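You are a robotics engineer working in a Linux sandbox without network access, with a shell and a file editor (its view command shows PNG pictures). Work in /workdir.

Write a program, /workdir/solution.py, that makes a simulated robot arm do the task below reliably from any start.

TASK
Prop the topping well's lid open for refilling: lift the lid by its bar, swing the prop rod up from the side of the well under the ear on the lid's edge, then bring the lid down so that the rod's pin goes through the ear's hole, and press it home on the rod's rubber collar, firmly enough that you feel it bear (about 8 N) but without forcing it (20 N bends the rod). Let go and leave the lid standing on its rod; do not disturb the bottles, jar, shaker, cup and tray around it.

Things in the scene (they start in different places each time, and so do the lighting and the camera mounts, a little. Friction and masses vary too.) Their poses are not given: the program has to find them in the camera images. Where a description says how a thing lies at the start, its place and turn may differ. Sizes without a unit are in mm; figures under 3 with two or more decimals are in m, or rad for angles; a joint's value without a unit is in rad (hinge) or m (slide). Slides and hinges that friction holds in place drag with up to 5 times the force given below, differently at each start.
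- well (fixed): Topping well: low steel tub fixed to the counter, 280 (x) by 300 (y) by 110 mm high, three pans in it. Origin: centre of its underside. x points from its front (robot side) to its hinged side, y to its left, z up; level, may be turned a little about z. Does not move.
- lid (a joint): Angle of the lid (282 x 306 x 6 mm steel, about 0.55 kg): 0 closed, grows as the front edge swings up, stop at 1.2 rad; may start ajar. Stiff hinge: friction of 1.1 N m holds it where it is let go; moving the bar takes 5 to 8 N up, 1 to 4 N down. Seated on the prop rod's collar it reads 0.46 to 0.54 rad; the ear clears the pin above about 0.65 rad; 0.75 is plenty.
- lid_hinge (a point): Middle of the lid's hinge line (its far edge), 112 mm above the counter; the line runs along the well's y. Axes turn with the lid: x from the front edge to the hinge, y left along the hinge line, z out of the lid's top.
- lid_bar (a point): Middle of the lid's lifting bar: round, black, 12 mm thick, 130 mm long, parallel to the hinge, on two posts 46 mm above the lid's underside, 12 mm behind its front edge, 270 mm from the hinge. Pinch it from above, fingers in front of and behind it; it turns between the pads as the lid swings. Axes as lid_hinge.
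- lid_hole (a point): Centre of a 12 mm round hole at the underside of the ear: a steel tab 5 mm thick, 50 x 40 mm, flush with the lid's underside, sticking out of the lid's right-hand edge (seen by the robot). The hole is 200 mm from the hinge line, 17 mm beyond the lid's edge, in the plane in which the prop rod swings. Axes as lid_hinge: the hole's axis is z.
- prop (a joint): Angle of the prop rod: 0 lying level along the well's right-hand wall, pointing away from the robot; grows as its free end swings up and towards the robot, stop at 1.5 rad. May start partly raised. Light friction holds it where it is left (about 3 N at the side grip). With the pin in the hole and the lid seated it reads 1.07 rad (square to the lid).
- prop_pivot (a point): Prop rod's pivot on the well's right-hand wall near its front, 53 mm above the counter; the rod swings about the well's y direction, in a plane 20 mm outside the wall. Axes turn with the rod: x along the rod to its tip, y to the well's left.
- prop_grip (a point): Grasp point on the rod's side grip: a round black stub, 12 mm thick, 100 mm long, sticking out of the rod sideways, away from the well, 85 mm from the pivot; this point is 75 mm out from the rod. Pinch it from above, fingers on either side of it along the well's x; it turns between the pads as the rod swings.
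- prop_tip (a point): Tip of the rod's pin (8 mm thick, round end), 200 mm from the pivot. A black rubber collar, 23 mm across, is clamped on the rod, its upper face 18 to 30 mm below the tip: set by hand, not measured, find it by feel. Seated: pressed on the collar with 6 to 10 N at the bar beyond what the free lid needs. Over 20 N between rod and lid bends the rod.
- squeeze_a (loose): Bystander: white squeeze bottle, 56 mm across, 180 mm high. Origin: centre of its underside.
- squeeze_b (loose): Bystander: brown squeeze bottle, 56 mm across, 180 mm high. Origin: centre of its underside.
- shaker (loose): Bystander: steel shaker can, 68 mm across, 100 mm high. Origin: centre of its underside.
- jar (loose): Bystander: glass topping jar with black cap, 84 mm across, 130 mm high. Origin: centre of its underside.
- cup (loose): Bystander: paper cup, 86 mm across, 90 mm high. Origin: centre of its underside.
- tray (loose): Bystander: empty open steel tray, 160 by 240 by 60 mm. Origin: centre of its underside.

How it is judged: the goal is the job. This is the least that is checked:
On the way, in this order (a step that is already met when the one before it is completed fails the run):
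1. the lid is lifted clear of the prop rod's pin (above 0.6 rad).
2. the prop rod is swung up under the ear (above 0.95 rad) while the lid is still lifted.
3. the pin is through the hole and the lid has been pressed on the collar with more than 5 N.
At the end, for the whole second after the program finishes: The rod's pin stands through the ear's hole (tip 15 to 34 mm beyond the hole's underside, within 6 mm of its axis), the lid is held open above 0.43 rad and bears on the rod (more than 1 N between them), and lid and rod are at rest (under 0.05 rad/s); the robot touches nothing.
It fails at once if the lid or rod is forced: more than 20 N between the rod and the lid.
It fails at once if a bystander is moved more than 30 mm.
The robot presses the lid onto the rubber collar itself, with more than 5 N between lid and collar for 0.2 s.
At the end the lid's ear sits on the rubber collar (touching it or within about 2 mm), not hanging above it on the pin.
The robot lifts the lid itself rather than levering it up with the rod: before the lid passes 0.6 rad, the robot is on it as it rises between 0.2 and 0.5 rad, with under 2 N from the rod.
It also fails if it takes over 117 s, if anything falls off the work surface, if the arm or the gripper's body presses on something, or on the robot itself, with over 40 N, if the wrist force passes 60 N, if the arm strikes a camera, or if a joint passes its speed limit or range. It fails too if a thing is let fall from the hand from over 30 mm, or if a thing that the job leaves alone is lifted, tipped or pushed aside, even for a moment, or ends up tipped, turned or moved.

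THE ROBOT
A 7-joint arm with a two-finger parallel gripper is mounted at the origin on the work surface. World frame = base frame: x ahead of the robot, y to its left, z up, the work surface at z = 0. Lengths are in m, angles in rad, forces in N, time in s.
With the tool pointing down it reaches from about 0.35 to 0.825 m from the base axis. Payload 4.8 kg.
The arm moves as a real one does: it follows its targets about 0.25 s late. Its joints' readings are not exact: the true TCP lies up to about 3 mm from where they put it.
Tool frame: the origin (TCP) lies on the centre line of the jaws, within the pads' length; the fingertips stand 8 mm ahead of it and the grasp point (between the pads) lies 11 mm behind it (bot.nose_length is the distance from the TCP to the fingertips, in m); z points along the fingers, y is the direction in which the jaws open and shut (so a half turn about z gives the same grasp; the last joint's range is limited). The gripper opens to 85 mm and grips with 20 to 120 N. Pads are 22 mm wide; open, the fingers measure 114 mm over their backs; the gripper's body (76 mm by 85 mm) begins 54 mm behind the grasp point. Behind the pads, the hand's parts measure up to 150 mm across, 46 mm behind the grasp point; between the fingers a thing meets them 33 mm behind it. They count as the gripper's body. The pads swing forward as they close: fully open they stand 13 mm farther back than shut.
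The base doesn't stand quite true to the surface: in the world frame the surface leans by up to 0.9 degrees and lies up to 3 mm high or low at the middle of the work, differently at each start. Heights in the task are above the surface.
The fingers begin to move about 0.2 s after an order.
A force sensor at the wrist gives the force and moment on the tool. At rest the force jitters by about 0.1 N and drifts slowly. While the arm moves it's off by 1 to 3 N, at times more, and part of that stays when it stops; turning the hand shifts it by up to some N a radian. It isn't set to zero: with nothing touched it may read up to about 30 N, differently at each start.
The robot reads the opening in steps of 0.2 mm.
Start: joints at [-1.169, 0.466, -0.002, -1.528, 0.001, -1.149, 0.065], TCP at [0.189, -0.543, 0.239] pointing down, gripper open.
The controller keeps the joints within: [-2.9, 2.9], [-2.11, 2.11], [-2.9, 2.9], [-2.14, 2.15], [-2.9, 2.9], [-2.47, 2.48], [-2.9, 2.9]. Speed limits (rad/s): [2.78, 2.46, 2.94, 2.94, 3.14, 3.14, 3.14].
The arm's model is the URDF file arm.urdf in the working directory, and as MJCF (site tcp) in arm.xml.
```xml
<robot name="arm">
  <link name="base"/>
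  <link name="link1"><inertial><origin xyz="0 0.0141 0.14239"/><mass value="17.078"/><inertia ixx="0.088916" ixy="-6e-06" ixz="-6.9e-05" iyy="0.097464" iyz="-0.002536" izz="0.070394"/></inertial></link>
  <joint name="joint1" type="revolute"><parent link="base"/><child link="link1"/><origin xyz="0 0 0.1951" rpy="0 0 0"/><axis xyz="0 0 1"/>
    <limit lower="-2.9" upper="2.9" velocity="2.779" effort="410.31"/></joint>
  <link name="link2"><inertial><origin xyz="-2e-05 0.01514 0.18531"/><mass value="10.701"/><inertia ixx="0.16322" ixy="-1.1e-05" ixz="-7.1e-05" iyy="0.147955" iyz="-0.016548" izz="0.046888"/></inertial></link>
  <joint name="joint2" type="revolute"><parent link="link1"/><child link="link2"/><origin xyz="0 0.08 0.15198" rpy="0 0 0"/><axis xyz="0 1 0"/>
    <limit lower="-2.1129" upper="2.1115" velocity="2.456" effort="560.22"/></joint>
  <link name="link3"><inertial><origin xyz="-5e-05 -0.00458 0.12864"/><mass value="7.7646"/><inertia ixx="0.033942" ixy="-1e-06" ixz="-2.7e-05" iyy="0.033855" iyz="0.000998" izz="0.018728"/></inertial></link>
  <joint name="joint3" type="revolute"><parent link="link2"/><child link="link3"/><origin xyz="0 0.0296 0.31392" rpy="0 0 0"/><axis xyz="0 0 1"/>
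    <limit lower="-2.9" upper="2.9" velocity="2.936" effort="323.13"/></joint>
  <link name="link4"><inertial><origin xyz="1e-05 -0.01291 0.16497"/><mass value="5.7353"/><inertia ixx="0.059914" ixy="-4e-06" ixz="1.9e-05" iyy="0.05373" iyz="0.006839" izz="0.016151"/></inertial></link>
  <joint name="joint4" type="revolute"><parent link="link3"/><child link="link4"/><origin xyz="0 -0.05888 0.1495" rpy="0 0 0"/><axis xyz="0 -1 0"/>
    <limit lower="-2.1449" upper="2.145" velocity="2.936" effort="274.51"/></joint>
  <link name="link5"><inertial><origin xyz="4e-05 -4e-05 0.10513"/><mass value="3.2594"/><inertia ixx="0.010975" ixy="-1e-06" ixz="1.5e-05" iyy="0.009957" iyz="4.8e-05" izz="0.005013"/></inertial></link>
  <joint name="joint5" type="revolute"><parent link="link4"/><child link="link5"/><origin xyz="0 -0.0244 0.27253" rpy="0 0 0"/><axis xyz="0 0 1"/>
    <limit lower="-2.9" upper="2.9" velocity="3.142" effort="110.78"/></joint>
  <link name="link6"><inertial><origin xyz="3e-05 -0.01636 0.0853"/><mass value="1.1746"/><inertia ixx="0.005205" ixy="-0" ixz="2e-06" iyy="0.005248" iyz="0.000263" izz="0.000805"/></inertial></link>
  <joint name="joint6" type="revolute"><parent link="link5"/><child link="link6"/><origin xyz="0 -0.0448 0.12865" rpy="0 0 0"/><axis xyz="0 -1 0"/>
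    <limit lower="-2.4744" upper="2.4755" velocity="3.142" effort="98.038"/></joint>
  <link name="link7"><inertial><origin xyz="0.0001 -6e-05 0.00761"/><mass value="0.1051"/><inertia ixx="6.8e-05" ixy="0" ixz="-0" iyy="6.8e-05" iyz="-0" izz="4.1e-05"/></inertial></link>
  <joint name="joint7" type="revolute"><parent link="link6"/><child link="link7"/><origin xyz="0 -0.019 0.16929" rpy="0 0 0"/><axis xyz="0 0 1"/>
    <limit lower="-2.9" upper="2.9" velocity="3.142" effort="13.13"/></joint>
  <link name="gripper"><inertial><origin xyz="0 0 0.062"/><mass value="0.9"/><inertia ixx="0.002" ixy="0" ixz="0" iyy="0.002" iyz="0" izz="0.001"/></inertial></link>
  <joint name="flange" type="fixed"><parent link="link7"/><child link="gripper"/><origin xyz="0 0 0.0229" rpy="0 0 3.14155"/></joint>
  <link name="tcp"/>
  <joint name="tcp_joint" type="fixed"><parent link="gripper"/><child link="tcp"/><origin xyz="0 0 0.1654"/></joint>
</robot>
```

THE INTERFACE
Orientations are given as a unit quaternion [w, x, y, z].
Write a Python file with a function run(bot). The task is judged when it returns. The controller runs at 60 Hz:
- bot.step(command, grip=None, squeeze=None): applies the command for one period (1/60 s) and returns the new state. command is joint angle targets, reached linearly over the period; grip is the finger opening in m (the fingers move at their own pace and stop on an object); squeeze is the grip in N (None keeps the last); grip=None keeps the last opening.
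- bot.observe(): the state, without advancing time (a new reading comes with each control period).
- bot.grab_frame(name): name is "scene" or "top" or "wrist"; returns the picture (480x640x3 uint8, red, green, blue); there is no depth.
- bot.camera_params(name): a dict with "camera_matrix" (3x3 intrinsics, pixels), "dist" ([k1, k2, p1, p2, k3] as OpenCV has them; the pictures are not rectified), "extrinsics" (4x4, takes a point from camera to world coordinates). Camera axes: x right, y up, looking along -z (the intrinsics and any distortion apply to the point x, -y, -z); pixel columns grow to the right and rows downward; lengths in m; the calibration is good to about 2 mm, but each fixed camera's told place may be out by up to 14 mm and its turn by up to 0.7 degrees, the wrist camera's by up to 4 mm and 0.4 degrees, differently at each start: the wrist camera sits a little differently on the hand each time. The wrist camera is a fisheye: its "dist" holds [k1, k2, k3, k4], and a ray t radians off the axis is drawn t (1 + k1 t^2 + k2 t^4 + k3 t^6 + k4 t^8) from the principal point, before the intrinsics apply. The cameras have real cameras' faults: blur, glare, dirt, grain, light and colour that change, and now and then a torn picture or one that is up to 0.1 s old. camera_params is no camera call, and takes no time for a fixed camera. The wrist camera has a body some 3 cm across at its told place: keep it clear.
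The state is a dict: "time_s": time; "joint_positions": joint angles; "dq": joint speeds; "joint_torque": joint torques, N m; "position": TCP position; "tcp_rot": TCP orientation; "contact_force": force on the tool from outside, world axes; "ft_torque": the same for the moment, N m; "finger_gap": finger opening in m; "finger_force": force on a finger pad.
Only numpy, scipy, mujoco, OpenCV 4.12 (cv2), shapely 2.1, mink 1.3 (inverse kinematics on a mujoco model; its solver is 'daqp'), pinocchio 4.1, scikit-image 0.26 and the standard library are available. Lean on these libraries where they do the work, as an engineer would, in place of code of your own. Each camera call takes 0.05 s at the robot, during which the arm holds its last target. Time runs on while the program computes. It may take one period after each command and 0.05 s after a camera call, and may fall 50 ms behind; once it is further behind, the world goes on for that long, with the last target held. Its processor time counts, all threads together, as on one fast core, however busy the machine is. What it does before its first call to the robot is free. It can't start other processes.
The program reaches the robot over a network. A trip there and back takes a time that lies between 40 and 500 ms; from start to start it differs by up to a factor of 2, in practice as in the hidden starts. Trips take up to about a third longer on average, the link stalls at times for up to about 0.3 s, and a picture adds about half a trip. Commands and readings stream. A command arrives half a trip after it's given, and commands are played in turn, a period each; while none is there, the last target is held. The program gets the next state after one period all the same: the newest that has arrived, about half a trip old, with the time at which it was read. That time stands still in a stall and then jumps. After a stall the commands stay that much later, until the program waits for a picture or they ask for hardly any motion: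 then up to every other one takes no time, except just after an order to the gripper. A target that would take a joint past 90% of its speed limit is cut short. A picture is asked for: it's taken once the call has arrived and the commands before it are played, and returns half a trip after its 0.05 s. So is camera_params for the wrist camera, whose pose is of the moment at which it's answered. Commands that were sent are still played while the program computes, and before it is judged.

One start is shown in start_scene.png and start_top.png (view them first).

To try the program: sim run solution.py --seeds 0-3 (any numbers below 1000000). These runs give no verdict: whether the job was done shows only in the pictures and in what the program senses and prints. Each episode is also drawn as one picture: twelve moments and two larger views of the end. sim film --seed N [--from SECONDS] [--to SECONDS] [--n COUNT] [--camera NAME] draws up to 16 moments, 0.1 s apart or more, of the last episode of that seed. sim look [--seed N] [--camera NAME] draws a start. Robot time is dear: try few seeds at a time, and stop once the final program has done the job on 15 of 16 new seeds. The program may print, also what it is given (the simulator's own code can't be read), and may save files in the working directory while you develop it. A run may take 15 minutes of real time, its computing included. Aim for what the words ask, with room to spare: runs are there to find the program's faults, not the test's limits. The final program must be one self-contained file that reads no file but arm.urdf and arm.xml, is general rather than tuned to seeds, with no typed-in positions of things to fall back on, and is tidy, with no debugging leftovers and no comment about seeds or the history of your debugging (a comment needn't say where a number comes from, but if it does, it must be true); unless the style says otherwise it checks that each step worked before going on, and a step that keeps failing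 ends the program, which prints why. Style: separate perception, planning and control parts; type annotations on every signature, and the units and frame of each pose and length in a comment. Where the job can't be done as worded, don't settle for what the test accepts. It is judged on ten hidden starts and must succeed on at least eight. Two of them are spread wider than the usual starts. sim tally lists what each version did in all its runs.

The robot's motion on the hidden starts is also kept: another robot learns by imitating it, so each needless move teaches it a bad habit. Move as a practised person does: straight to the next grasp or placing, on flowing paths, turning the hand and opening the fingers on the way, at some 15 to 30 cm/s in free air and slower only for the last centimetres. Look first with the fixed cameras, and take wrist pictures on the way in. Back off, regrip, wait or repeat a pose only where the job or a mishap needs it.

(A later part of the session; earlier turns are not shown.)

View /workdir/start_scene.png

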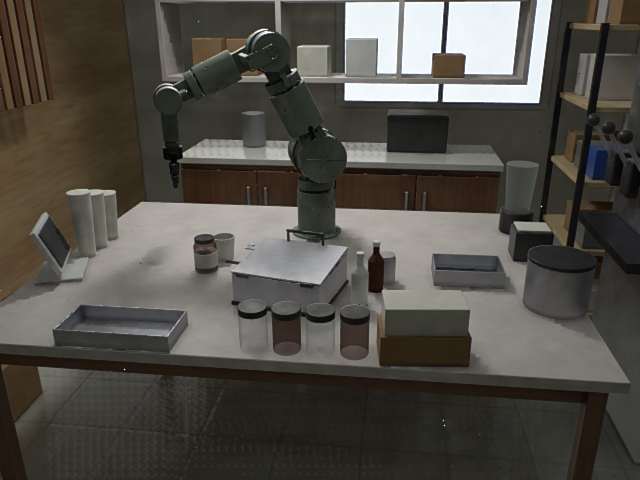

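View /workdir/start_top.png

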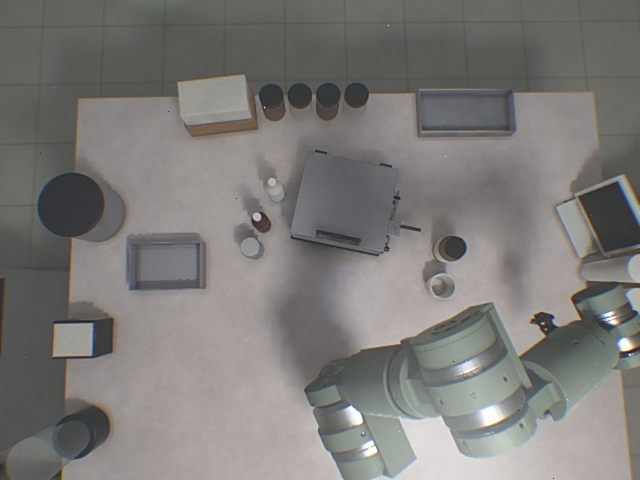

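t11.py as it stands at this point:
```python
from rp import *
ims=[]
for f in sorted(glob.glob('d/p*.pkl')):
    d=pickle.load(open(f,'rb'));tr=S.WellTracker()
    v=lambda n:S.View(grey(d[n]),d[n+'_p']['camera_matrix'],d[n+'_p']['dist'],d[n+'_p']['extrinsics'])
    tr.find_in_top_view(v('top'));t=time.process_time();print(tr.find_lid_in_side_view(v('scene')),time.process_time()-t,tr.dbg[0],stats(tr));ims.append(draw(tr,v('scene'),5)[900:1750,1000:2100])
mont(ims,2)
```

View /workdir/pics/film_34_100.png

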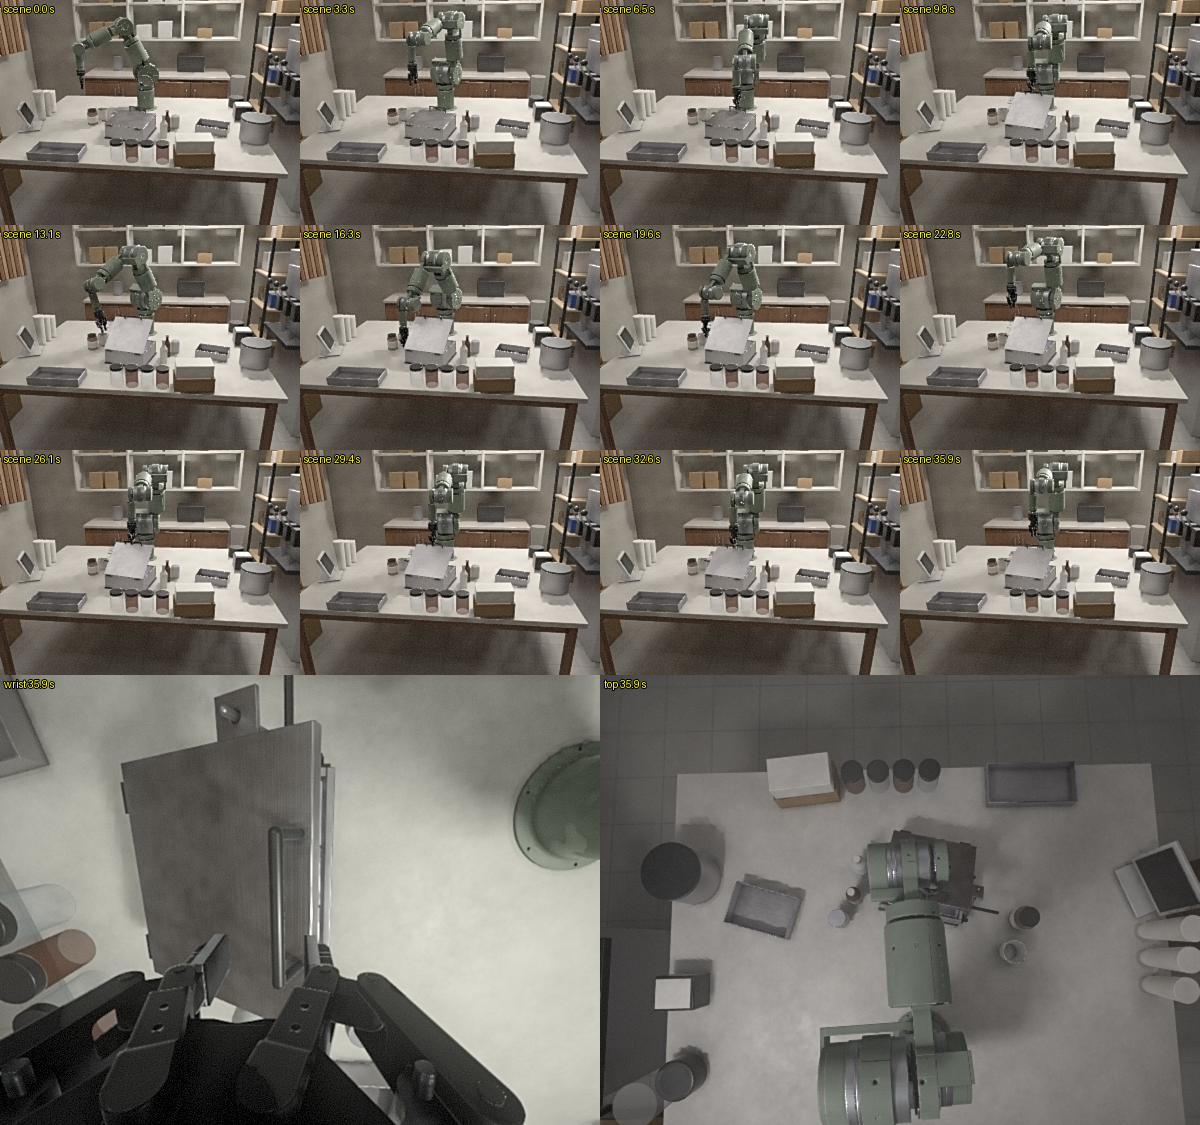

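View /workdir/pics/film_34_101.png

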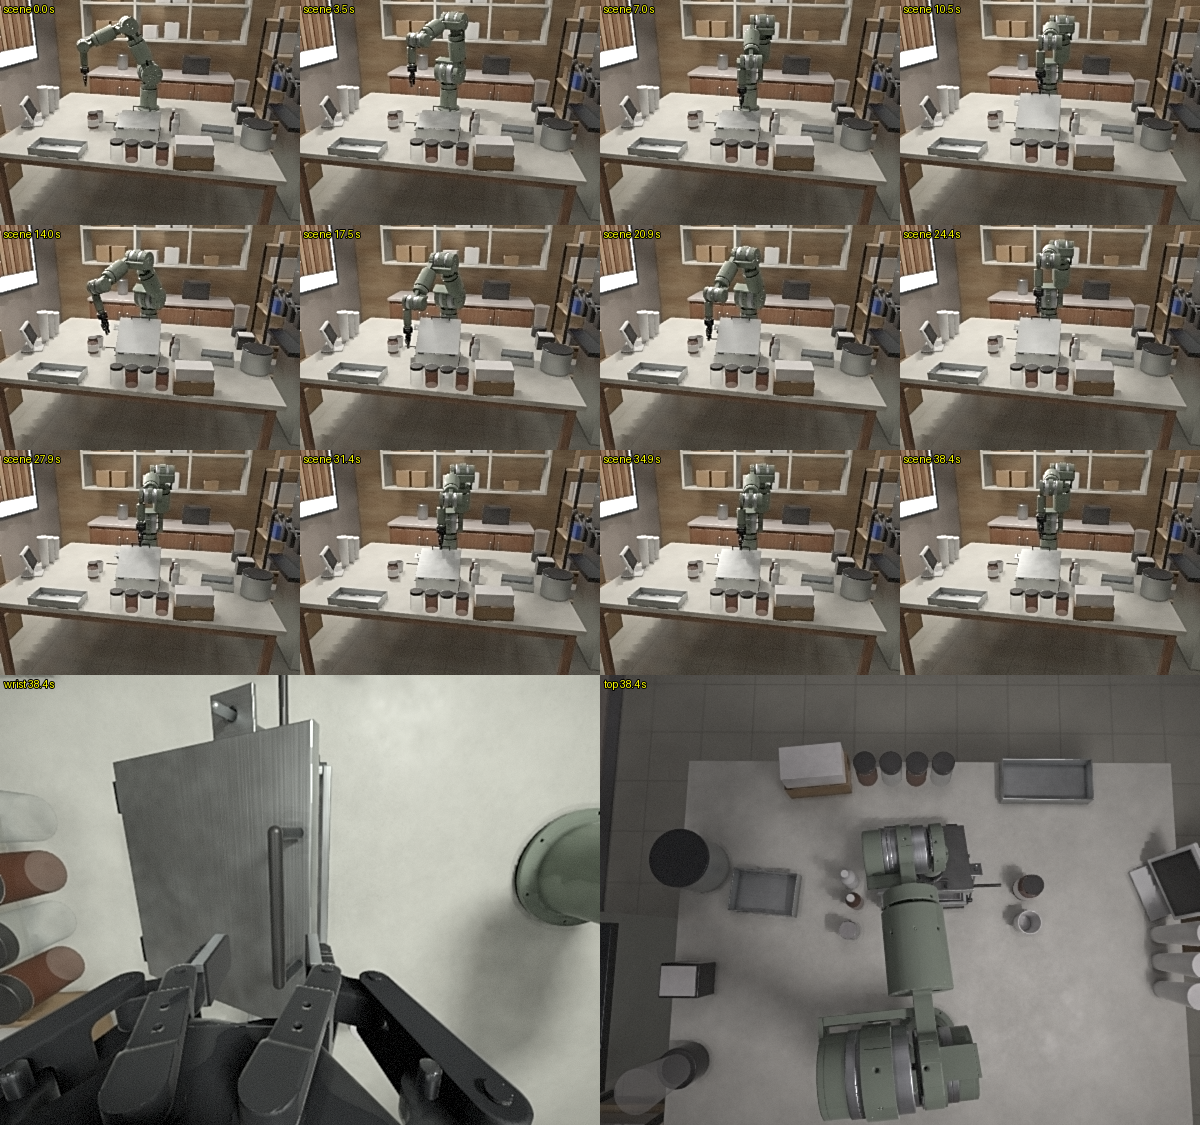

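```bash
cd /workdir; sim run solution.py --seeds 104-109 | grep -v "printed:"
```

```text
seed 104: ran (33.77 s, 0.36 s of it while the program computed)
  peaks (forces smoothed over 0.04 s; joint_speed as a share of its limit): {'wrist_N': 22.97, 'joint_speed': 0.29}
    Done: the lid stands on its rod at 0.521 rad, pressed with 8.2 N.
seed 105: ran (35.58 s, 0.41 s of it while the program computed)
  peaks (forces smoothed over 0.04 s; joint_speed as a share of its limit): {'wrist_N': 21.73, 'joint_speed': 0.25}
    Done: the lid stands on its rod at 0.493 rad, pressed with 7.5 N.
seed 106: ran (40.52 s, 0.38 s of it while the program computed)
  peaks (forces smoothed over 0.04 s; joint_speed as a share of its limit): {'wrist_N': 25.02, 'joint_speed': 0.26}
    Done: the lid stands on its rod at 0.482 rad, pressed with 9.0 N.
seed 107: ran (25.7 s, 0.42 s of it while the program computed)
  peaks (forces smoothed over 0.04 s; joint_speed as a share of its limit): {'wrist_N': 15.48, 'joint_speed': 0.27}
    Stopped: the wrist camera cannot make out the raised rod.
seed 108: ran (37.28 s, 0.33 s of it while the program computed)
  peaks (forces smoothed over 0.04 s; joint_speed as a share of its limit): {'wrist_N': 20.91, 'joint_speed': 0.27}
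    Done: the lid stands on its rod at 0.505 rad, pressed with 7.0 N.
seed 109: ran (40.33 s, 0.33 s of it while the program computed)
  peaks (forces smoothed over 0.04 s; joint_speed as a share of its limit): {'wrist_N': 21.06, 'joint_speed': 0.29}
    Done: the lid stands on its rod at 0.468 rad, pressed with 9.1 N.
seed 104 drawn, picture: /workdir/pics/film_40_104.png
seed 105 drawn, picture: /workdir/pics/film_40_105.png
seed 106 drawn, picture: /workdir/pics/film_40_106.png
seed 107 drawn, picture: /workdir/pics/film_40_107.png
seed 108 drawn, picture: /workdir/pics/film_40_108.png
seed 109 drawn, picture: /workdir/pics/film_40_109.png
6 run
```

```bash
cd /workdir; cat part1.py part2.py devwrap.py > dev.py; sim run dev.py --seeds 107; python sm.py 1; cat rp.py dbg.py t10.py
```

View /workdir/pics/film_40_107.png

```text
seed 107: ran (42.68 s, 0.37 s of it while the program computed)
  peaks (forces smoothed over 0.04 s; joint_speed as a share of its limit): {'wrist_N': 22.83, 'joint_speed': 0.27}
  printed:
      look [ 0.5791  0.0687 -0.0014 -0.0091  0.0041  0.1156  0.0278  0.1239  0.025 ]
      left lid's bar at 0.7304
      look [ 0.5787  0.0694 -0.0017 -0.0085  0.0046  0.1166  0.7274  0.1238  0.0249]
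      left rod's side grip at 1.0674
      look [ 0.5785  0.0695 -0.0011 -0.0027  0.0071  0.1173  0.7298  1.086   0.026 ]
      left rod's side grip at 1.0638
      look [ 0.5784  0.0695 -0.0011 -0.0029  0.0066  0.1178  0.731   1.0607  0.0265]
      collar predicted 0.4851 trip-delay 30
      left lid's bar at 0.4716
    Done: the lid stands on its rod at 0.472 rad, pressed with 7.5 N.
    log 339227_19924
seed 107 drawn, picture: /workdir/pics/film_41_107.png
1 run
339227_19924 TTTTTT | c1.4s 18N s3.0s 18N(r -18..8) | c1.4s 10N s2.0s 14N e0.6s 11N | c1.4s 18N s1.1s 24N e1.2s 21N | c1.1s 2N p9.6s |F|21 free 2.3 entry 1.6 peak 8.0 t>5.5 0.8 j4 -1.96
from dbg import *
import os
import part1 as S; install(S)
from scipy.spatial.transform import Rotation as R
def tool(s): return S.pose(R.from_quat(s['tcp_rot'],scalar_first=True).as_matrix(),s['position'])
def views(d):
    out=[];M=np.linalg.inv(tool(d['par']['wrist_s']))@d['par']['wrist']['extrinsics']
    for n,im,s,k in d['pics']:
        p=d['par'][n]
        out.append(S.View(grey(im),p['camera_matrix'],p['dist'],p['extrinsics']) if n!='wrist' else S.View(grey(im),p['camera_matrix'],p['dist'],tool(s)@M,tool(s),s['finger_gap']))
    return out
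if __name__=='__main__':
    d=pickle.load(open(glob.glob('d/r344499_17872*')[0],'rb'));V=views(d);tr=S.WellTracker();ims=[]
    def rep(ok,v): print(ok,tr.dbg[0],stats(tr));print('   sd',np.sqrt(np.diag(tr.covariance))[:15]);ims.append(draw(tr,v))
    tr.find_in_top_view(V[0]);rep(tr.find_in_wrist_view(V[1]),V[1]);tr.assume(6,.72,.015);rep(tr.update(V[2],()),V[2]);tr.assume(7,1.04,.02);rep(tr.update(V[3],()),V[3]);rep(tr.update(V[4],()),V[4]);mont(ims,2)
import numpy as np,cv2,pickle,glob,time,sys
def install(S):
    src=open(S.__file__).read().replace("        if any(hit[parts ==","        self.dbg=(state.copy(),outline,offset,evidence,hit,parts,miss,model)\n        if any(hit[parts ==")
    exec(compile(src,S.__file__,'exec'),S.__dict__)
def grey(im): return cv2.cvtColor(im,cv2.COLOR_RGB2GRAY).astype(np.float32)
def draw(tr,view,z=2):
    st,o,off,ev,hit,parts,miss,model=tr.dbg
    g=(255*(view.grey/np.percentile(view.grey,99)).clip(0,1)**.7).astype('u1')
    im=cv2.cvtColor(cv2.resize(g,None,fx=z,fy=z,interpolation=cv2.INTER_CUBIC),cv2.COLOR_GRAY2BGR)
    for p,h in zip(o.pixel+o.normal*(off-miss)[:,None],hit):
        cv2.circle(im,tuple((((p+.5)*z-.5)*16).round().astype(int).tolist()),20,(0,255,0) if h else (0,0,255),-1,cv2.LINE_AA,4)
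    return im
def stats(tr):
    st,o,off,ev,hit,parts,miss,model=tr.dbg
    return ' '.join(f'{n}:{hit[parts==n].sum()}/{(parts==n).sum()}' for n in np.unique(parts))
def mont(ims,n,f='m.png'):
    ims=list(ims)
    while len(ims)%n: ims.append(ims[0]*0)
    cv2.imwrite(f,np.vstack([np.hstack(ims[i:i+n]) for i in range(0,len(ims),n)]))
np.set_printoptions(precision=4,suppress=True,linewidth=200)
from rp import *
ims=[]
for tag in sys.argv[2:]:
    d=pickle.load(open(sorted(glob.glob(f'd/r*{tag}*'),key=os.path.getmtime)[-1],'rb'));V=views(d);tr=S.WellTracker()
    tr.find_in_top_view(V[0]);print(tag,tr.state[:6])
    for k in range(1,len(V)):
        if k==1: ok=tr.find_in_wrist_view(V[1])
        elif k==2: tr.assume(6,d['fits'][2][0][0][6],.008);ok=tr.update(V[2],('grip',),(-.02,.6))
        else: tr.assume(7,d['fits'][k][0][0][7],.03);ok=tr.update(V[k],('grip','collar'))
        print(' ',ok,tr.dbg[0][:15],stats(tr))
        if str(k) in sys.argv[1]: ims.append(draw(tr,V[k])[:800,:1000])
mont(ims,2)
```

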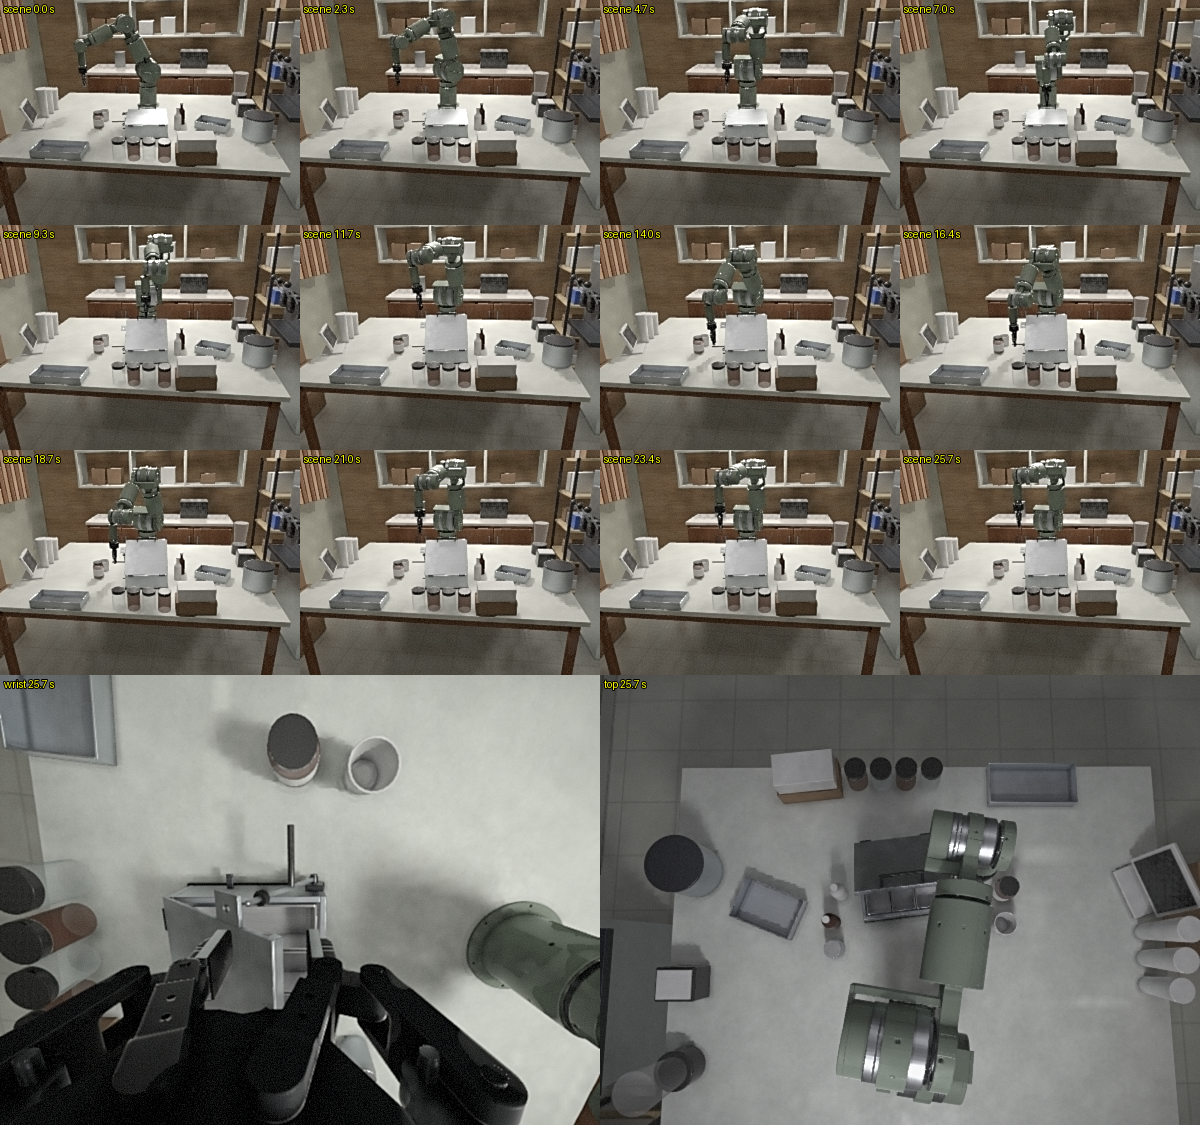

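```bash
cd /workdir; cat > t11.py <<'E'
from rp import *
ims=[]
for tag in sys.argv[2:]:
    d=pickle.load(open(sorted(glob.glob(f'd/r*{tag}*'),key=os.path.getmtime)[-1],'rb'));V=views(d);tr=S.WellTracker()
    tr.find_in_top_view(V[0]);print(tag,tr.state[:6]);print(tr.find_lid_in_side_view(V[1]),tr.state[:7])
    for k in range(2,len(V)):
        pre=d['fits'][k][0][0]
        if k==2: ok=tr.find_in_wrist_view(V[k])
        elif k==3: tr.assume(6,pre[6],.006);ok=tr.update(V[k],('grip',),(-.02,.6))
        else: tr.assume(7,pre[7],.03);ok=tr.update(V[k],('grip','collar'),(pre[7]-.06,pre[7]+.06))
        print(' ',ok,tr.dbg[0][:9],tr.dbg[0][9:15]*1e3,tr.dbg[0][15:]*1e3,'\n     ',stats(tr))
        if str(k) in sys.argv[1]: ims.append(draw(tr,V[k])[:800,200:1100])
if ims: mont(ims,2)
E
python t11.py 2345 339227_19924
```

View /workdir/m.png

```text
339227_19924 [0.5731 0.0559 0.     0.     0.     0.1184]
True [ 0.5788  0.0587 -0.0004 -0.0045  0.0037  0.1155  0.0393]
  True [ 0.5791  0.0687 -0.0014 -0.0091  0.0041  0.1156  0.0278  0.1239  0.025 ] [ 1.2754  0.251   2.0688  0.8635 -0.327  -0.9855] [ 0.1717  0.0447  0.0325  0.0032 -0.017  -0.0316] 
      bar:16/16 boss:6/6 collar:12/22 ear:26/26 foot:15/22 grip:42/42 hinge:9/9 hole:20/20 lid:31/42 pad:19/20 peg:12/20 pin:6/6 plate:13/18 rod:15/28
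  True [ 0.5787  0.0694 -0.0017 -0.0085  0.0046  0.1166  0.7274  0.1238  0.0249] [ 2.8863  0.3957  1.8724  0.8912 -0.5467 -0.9383] [ 0.3166 -0.4728  0.2315  0.033   0.0306 -0.1882] 
      boss:1/2 foot:26/28 grip:43/46 peg:6/9 plate:5/10 rod:16/26
  True [ 0.5785  0.0695 -0.0011 -0.0027  0.0071  0.1173  0.7298  1.086   0.026 ] [ 2.1915  2.0141  2.1319  1.1314 -0.4345 -1.0136] [-0.4916  0.9265  0.6232 -0.3574  0.2686  0.0331] 
      boss:3/6 collar:15/24 ear:16/25 foot:18/27 grip:44/44 hinge:6/6 hole:9/20 lid:21/28 peg:14/19 pin:5/6 plate:11/18 rod:34/48
  True [ 0.5784  0.0695 -0.0011 -0.0029  0.0066  0.1178  0.731   1.0607  0.0265] [ 2.269   2.4244  2.2135  1.192  -0.4388 -1.0226] [ 0.135   0.3209  0.7361 -0.1319  0.0416  0.0536] 
      boss:0/6 collar:16/24 ear:17/25 foot:20/27 grip:44/44 hinge:6/6 hole:11/20 lid:19/27 peg:17/20 pin:5/6 plate:11/18 rod:30/48
```

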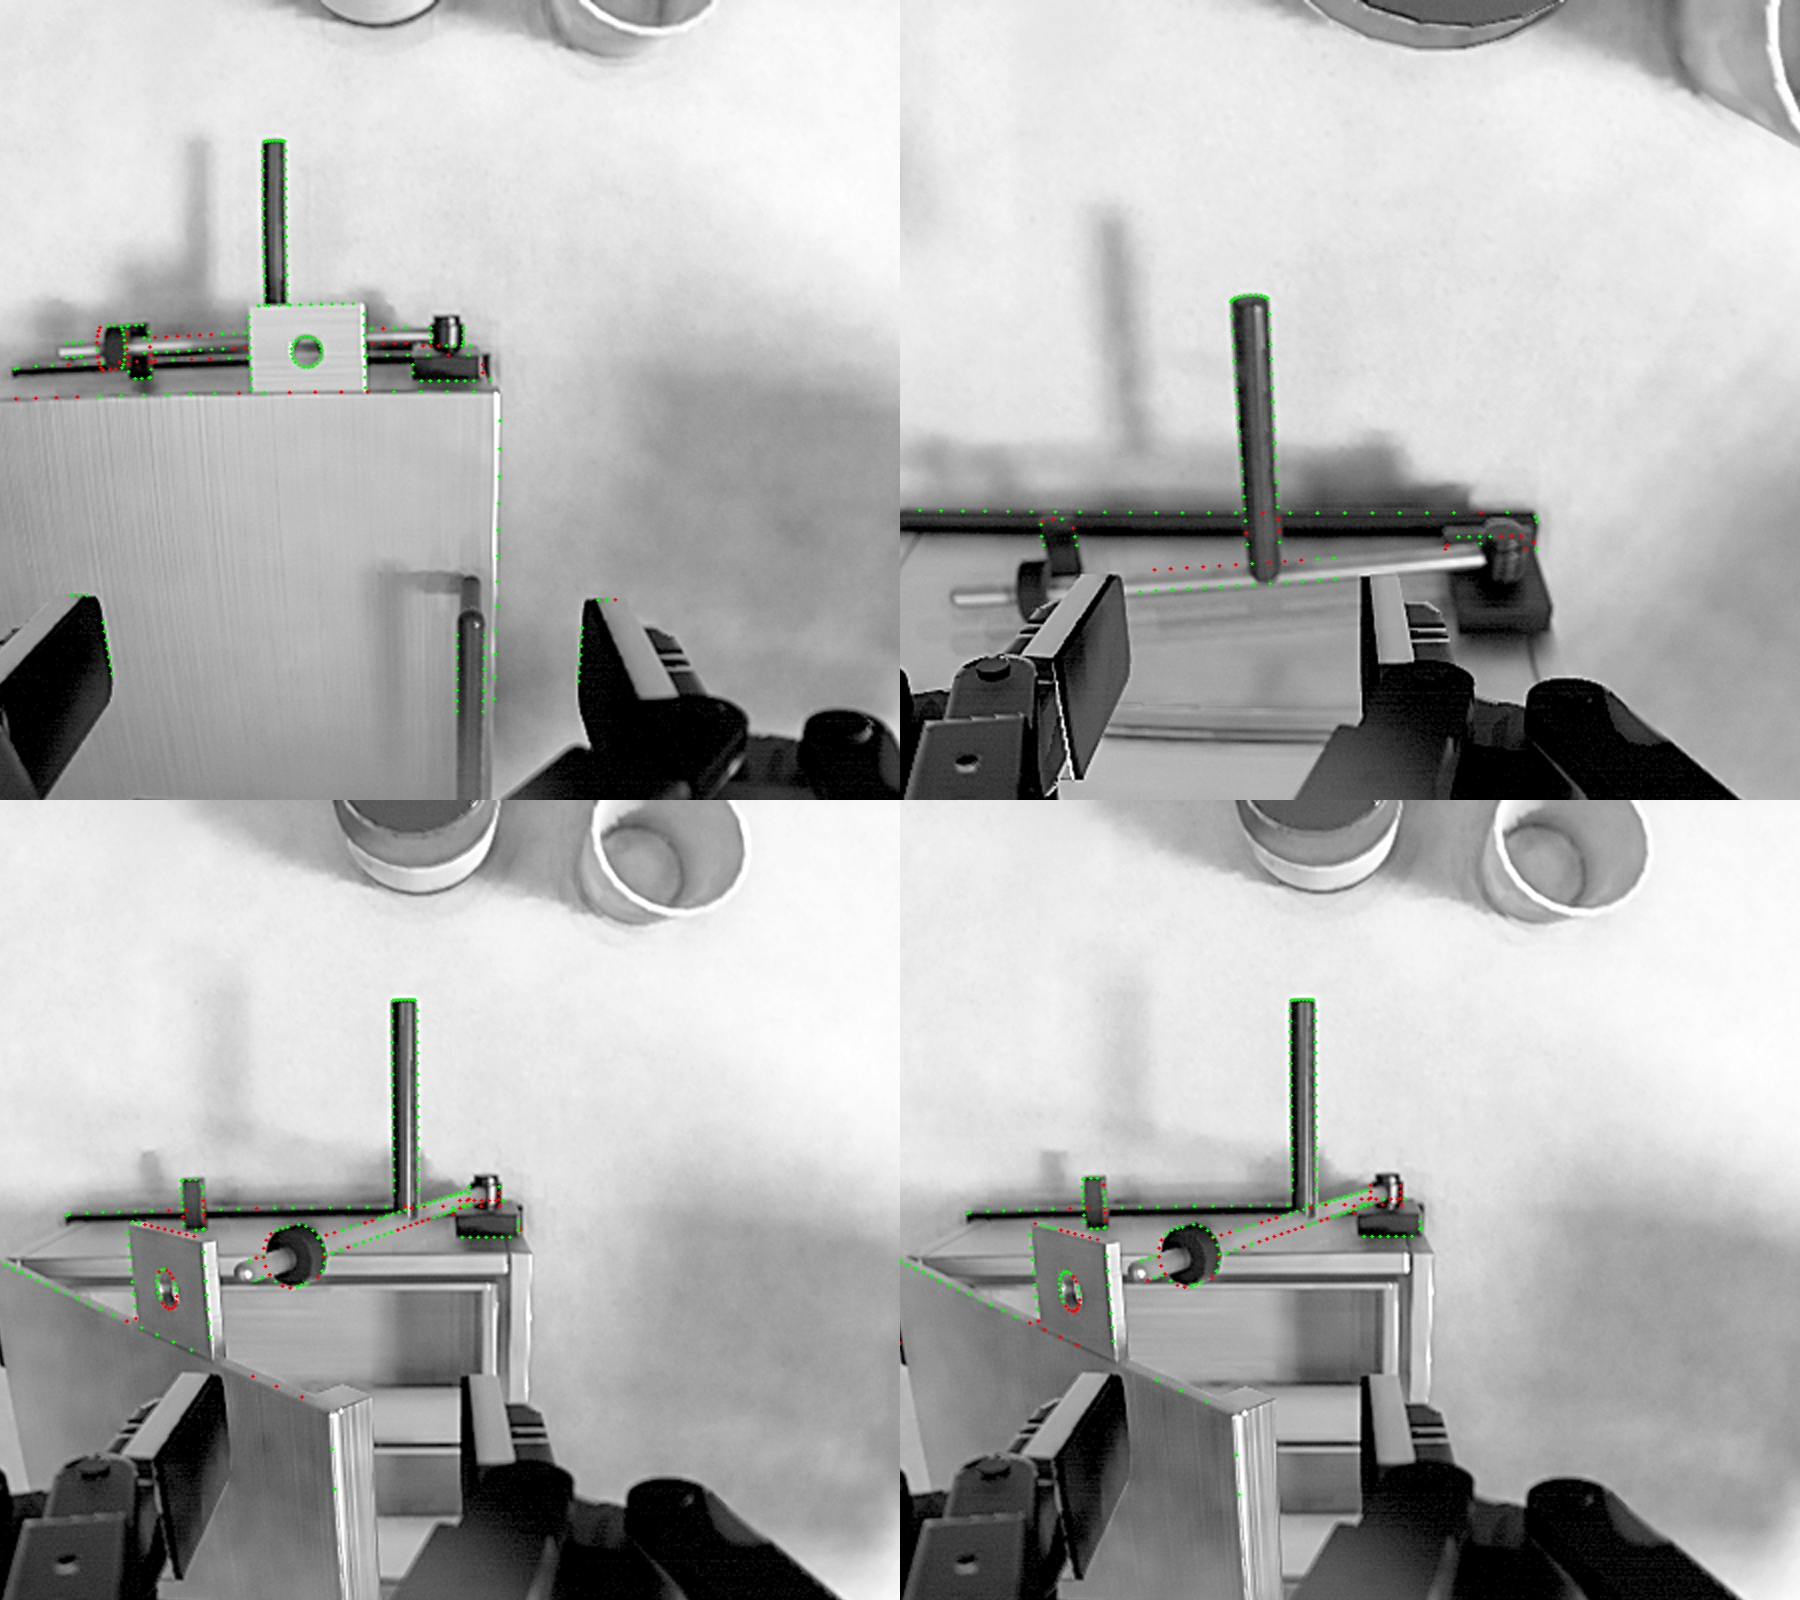

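```bash
cd /workdir; cat > t12.py <<'E'
from rp import *
import full as P
from scipy.optimize import brentq
seen=set();ims=[]
for f in sorted(glob.glob('d/r*.pkl'),key=os.path.getmtime)[::-1]:
    d=pickle.load(open(f,'rb'));tag=f[3:-4]
    if tag[:6] in seen or 'fits' not in d: continue
    V=views(d);names=[p[0] for p in d['pics']];o=1 if names[1]=='scene' else 0
    if len(V)<4+o or len(d['fits'])!=len(V): continue
    seen.add(tag[:6])
    W=S.well_pose(d['fits'][-1][2]);tr=S.WellTracker();tr.find_in_top_view(V[0])
    if o: tr.find_lid_in_side_view(V[1])
    out=tag
    for k in range(1+o,4+o):
        pre=d['fits'][k][0][0]
        if k==1+o: ok=tr.find_in_wrist_view(V[k])
        elif k==2+o: tr.assume(6,pre[6],.006);ok=tr.update(V[k],('grip',),(-.02,.6))
        else:
            if 'f' in sys.argv[1]: tr.assume(8,.024,.004)
            tr.assume(7,pre[7],.03);ok=tr.update(V[k],('grip',),(pre[7]-.06,pre[7]+.06))
        st,ol,off,ev,hit,parts,miss,model=tr.dbg
        out+=f' | {ok} rod {st[7]:.3f} c {st[8]*1e3:.1f}±{np.sqrt(tr.covariance[8,8])*1e3:.1f} {hit[parts=="collar"].sum()}/{(parts=="collar").sum()}'
        if k!=2+o and (parts=='collar').any():
            c=(ol.pixel[parts=='collar'].mean(0)*5).astype(int);ims.append(np.pad(draw(tr,V[k],5),((150,150),(150,150),(0,0)))[c[1]:c[1]+300,c[0]:c[0]+300])
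    op=[i for i,m in d['marks'] if m=='open']
    if op:
        x=S.apply(np.linalg.inv(W),d['log'][op[-1]+10][2]['position'])[0];a=P.LID_BAR.angle_at(x+.0025)
        try: out+=f' felt {brentq(lambda c:P.lid_angle_meeting(c)-a,0,.05)*1e3:.1f}'
        except: pass
    print(out)
mont(ims,6)
E
cat part1.py part2.py > full.py; python t12.py f;  python t12.py n
```

View /workdir/m.png

```text
339227_19924 | True rod 0.124 c 25.0±1.1 12/22 | True rod 0.124 c 24.9±0.7 0/0 | True rod 1.070 c 29.2±0.7 22/24 felt 29.3
363717_19745 | True rod 0.096 c 26.7±1.1 13/22 | True rod 0.080 c 25.9±0.5 3/8 | True rod 1.067 c 25.6±0.8 22/24 felt 27.5
324532_19743 | True rod 0.064 c 26.9±1.0 14/22 | True rod 0.029 c 25.4±0.4 3/11 | True rod 1.059 c 24.8±0.7 21/24 felt 25.1
344499_19742 | True rod 0.205 c 23.3±0.9 19/22 | True rod 0.233 c 24.3±0.4 0/0 | True rod 1.064 c 24.9±0.7 22/24 felt 23.9
361516_19615 | True rod 0.020 c 26.2±1.1 14/24 | True rod 0.014 c 25.9±0.5 5/11 | True rod 1.110 c 26.3±0.8 23/24 felt 25.8
334565_19516 | True rod 0.161 c 25.8±0.7 19/22 | True rod 0.179 c 26.3±0.5 0/0 | True rod 1.066 c 26.7±0.8 22/24 felt 28.0
381115_19512 | True rod 0.123 c 24.1±1.0 16/22 | True rod 0.116 c 23.9±0.5 3/3 | True rod 1.067 c 23.9±0.8 21/24 felt 24.2
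349806_19420 | True rod 0.045 c 30.0±1.0 14/24 | True rod 0.017 c 28.7±0.5 3/11 | True rod 1.076 c 28.6±0.7 21/24 felt 30.7
378165_19277 | True rod 0.243 c 22.0±0.8 21/22 | True rod 0.197 c 20.6±0.4 0/0 | True rod 1.066 c 20.9±0.7 23/24 felt 20.8
340008_19027 | True rod 0.025 c 28.3±1.1 15/24 | True rod 0.020 c 28.0±0.4 4/12 | True rod 1.074 c 28.1±0.8 23/24 felt 28.4
342084_18776 | True rod 0.003 c 22.4±1.2 17/24 | True rod -0.004 c 22.0±0.5 6/10 | True rod 1.067 c 23.0±0.7 21/24 felt 22.7
343226_18774 | True rod 0.074 c 25.3±1.1 19/24 | True rod 0.075 c 25.4±0.5 3/4 | True rod 1.069 c 24.8±0.8 21/24 felt 24.2
339227_19924 | True rod 0.124 c 25.0±1.1 12/22 | True rod 0.124 c 24.9±0.7 0/0 | True rod 1.086 c 26.0±0.6 15/24 felt 29.3
363717_19745 | True rod 0.096 c 26.7±1.1 13/22 | True rod 0.080 c 25.9±0.5 3/8 | True rod 1.067 c 25.9±0.4 22/24 felt 27.5
324532_19743 | True rod 0.064 c 26.9±1.0 14/22 | True rod 0.029 c 25.4±0.4 3/11 | True rod 1.057 c 25.3±0.4 21/24 felt 25.1
344499_19742 | True rod 0.205 c 23.3±0.9 19/22 | True rod 0.233 c 24.3±0.4 0/0 | True rod 1.066 c 24.5±0.4 21/24 felt 23.9
361516_19615 | True rod 0.020 c 26.2±1.1 14/24 | True rod 0.014 c 25.9±0.5 5/11 | True rod 1.112 c 26.1±0.4 23/24 felt 25.8
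334565_19516 | True rod 0.161 c 25.8±0.7 19/22 | True rod 0.179 c 26.3±0.5 0/0 | True rod 1.067 c 26.5±0.4 22/24 felt 28.0
381115_19512 | True rod 0.123 c 24.1±1.0 16/22 | True rod 0.116 c 23.9±0.5 3/3 | True rod 1.067 c 23.9±0.4 21/24 felt 24.2
349806_19420 | True rod 0.045 c 30.0±1.0 14/24 | True rod 0.017 c 28.7±0.5 3/11 | True rod 1.075 c 28.7±0.4 21/24 felt 30.7
378165_19277 | True rod 0.243 c 22.0±0.8 21/22 | True rod 0.197 c 20.6±0.4 0/0 | True rod 1.067 c 20.7±0.4 23/24 felt 20.8
340008_19027 | True rod 0.025 c 28.3±1.1 15/24 | True rod 0.020 c 28.0±0.4 4/12 | True rod 1.074 c 28.1±0.4 23/24 felt 28.4
342084_18776 | True rod 0.003 c 22.4±1.2 17/24 | True rod -0.004 c 22.0±0.5 6/10 | True rod 1.070 c 22.3±0.4 22/24 felt 22.7
343226_18774 | True rod 0.074 c 25.3±1.1 19/24 | True rod 0.075 c 25.4±0.5 3/4 | True rod 1.068 c 25.2±0.4 21/24 felt 24.2
```

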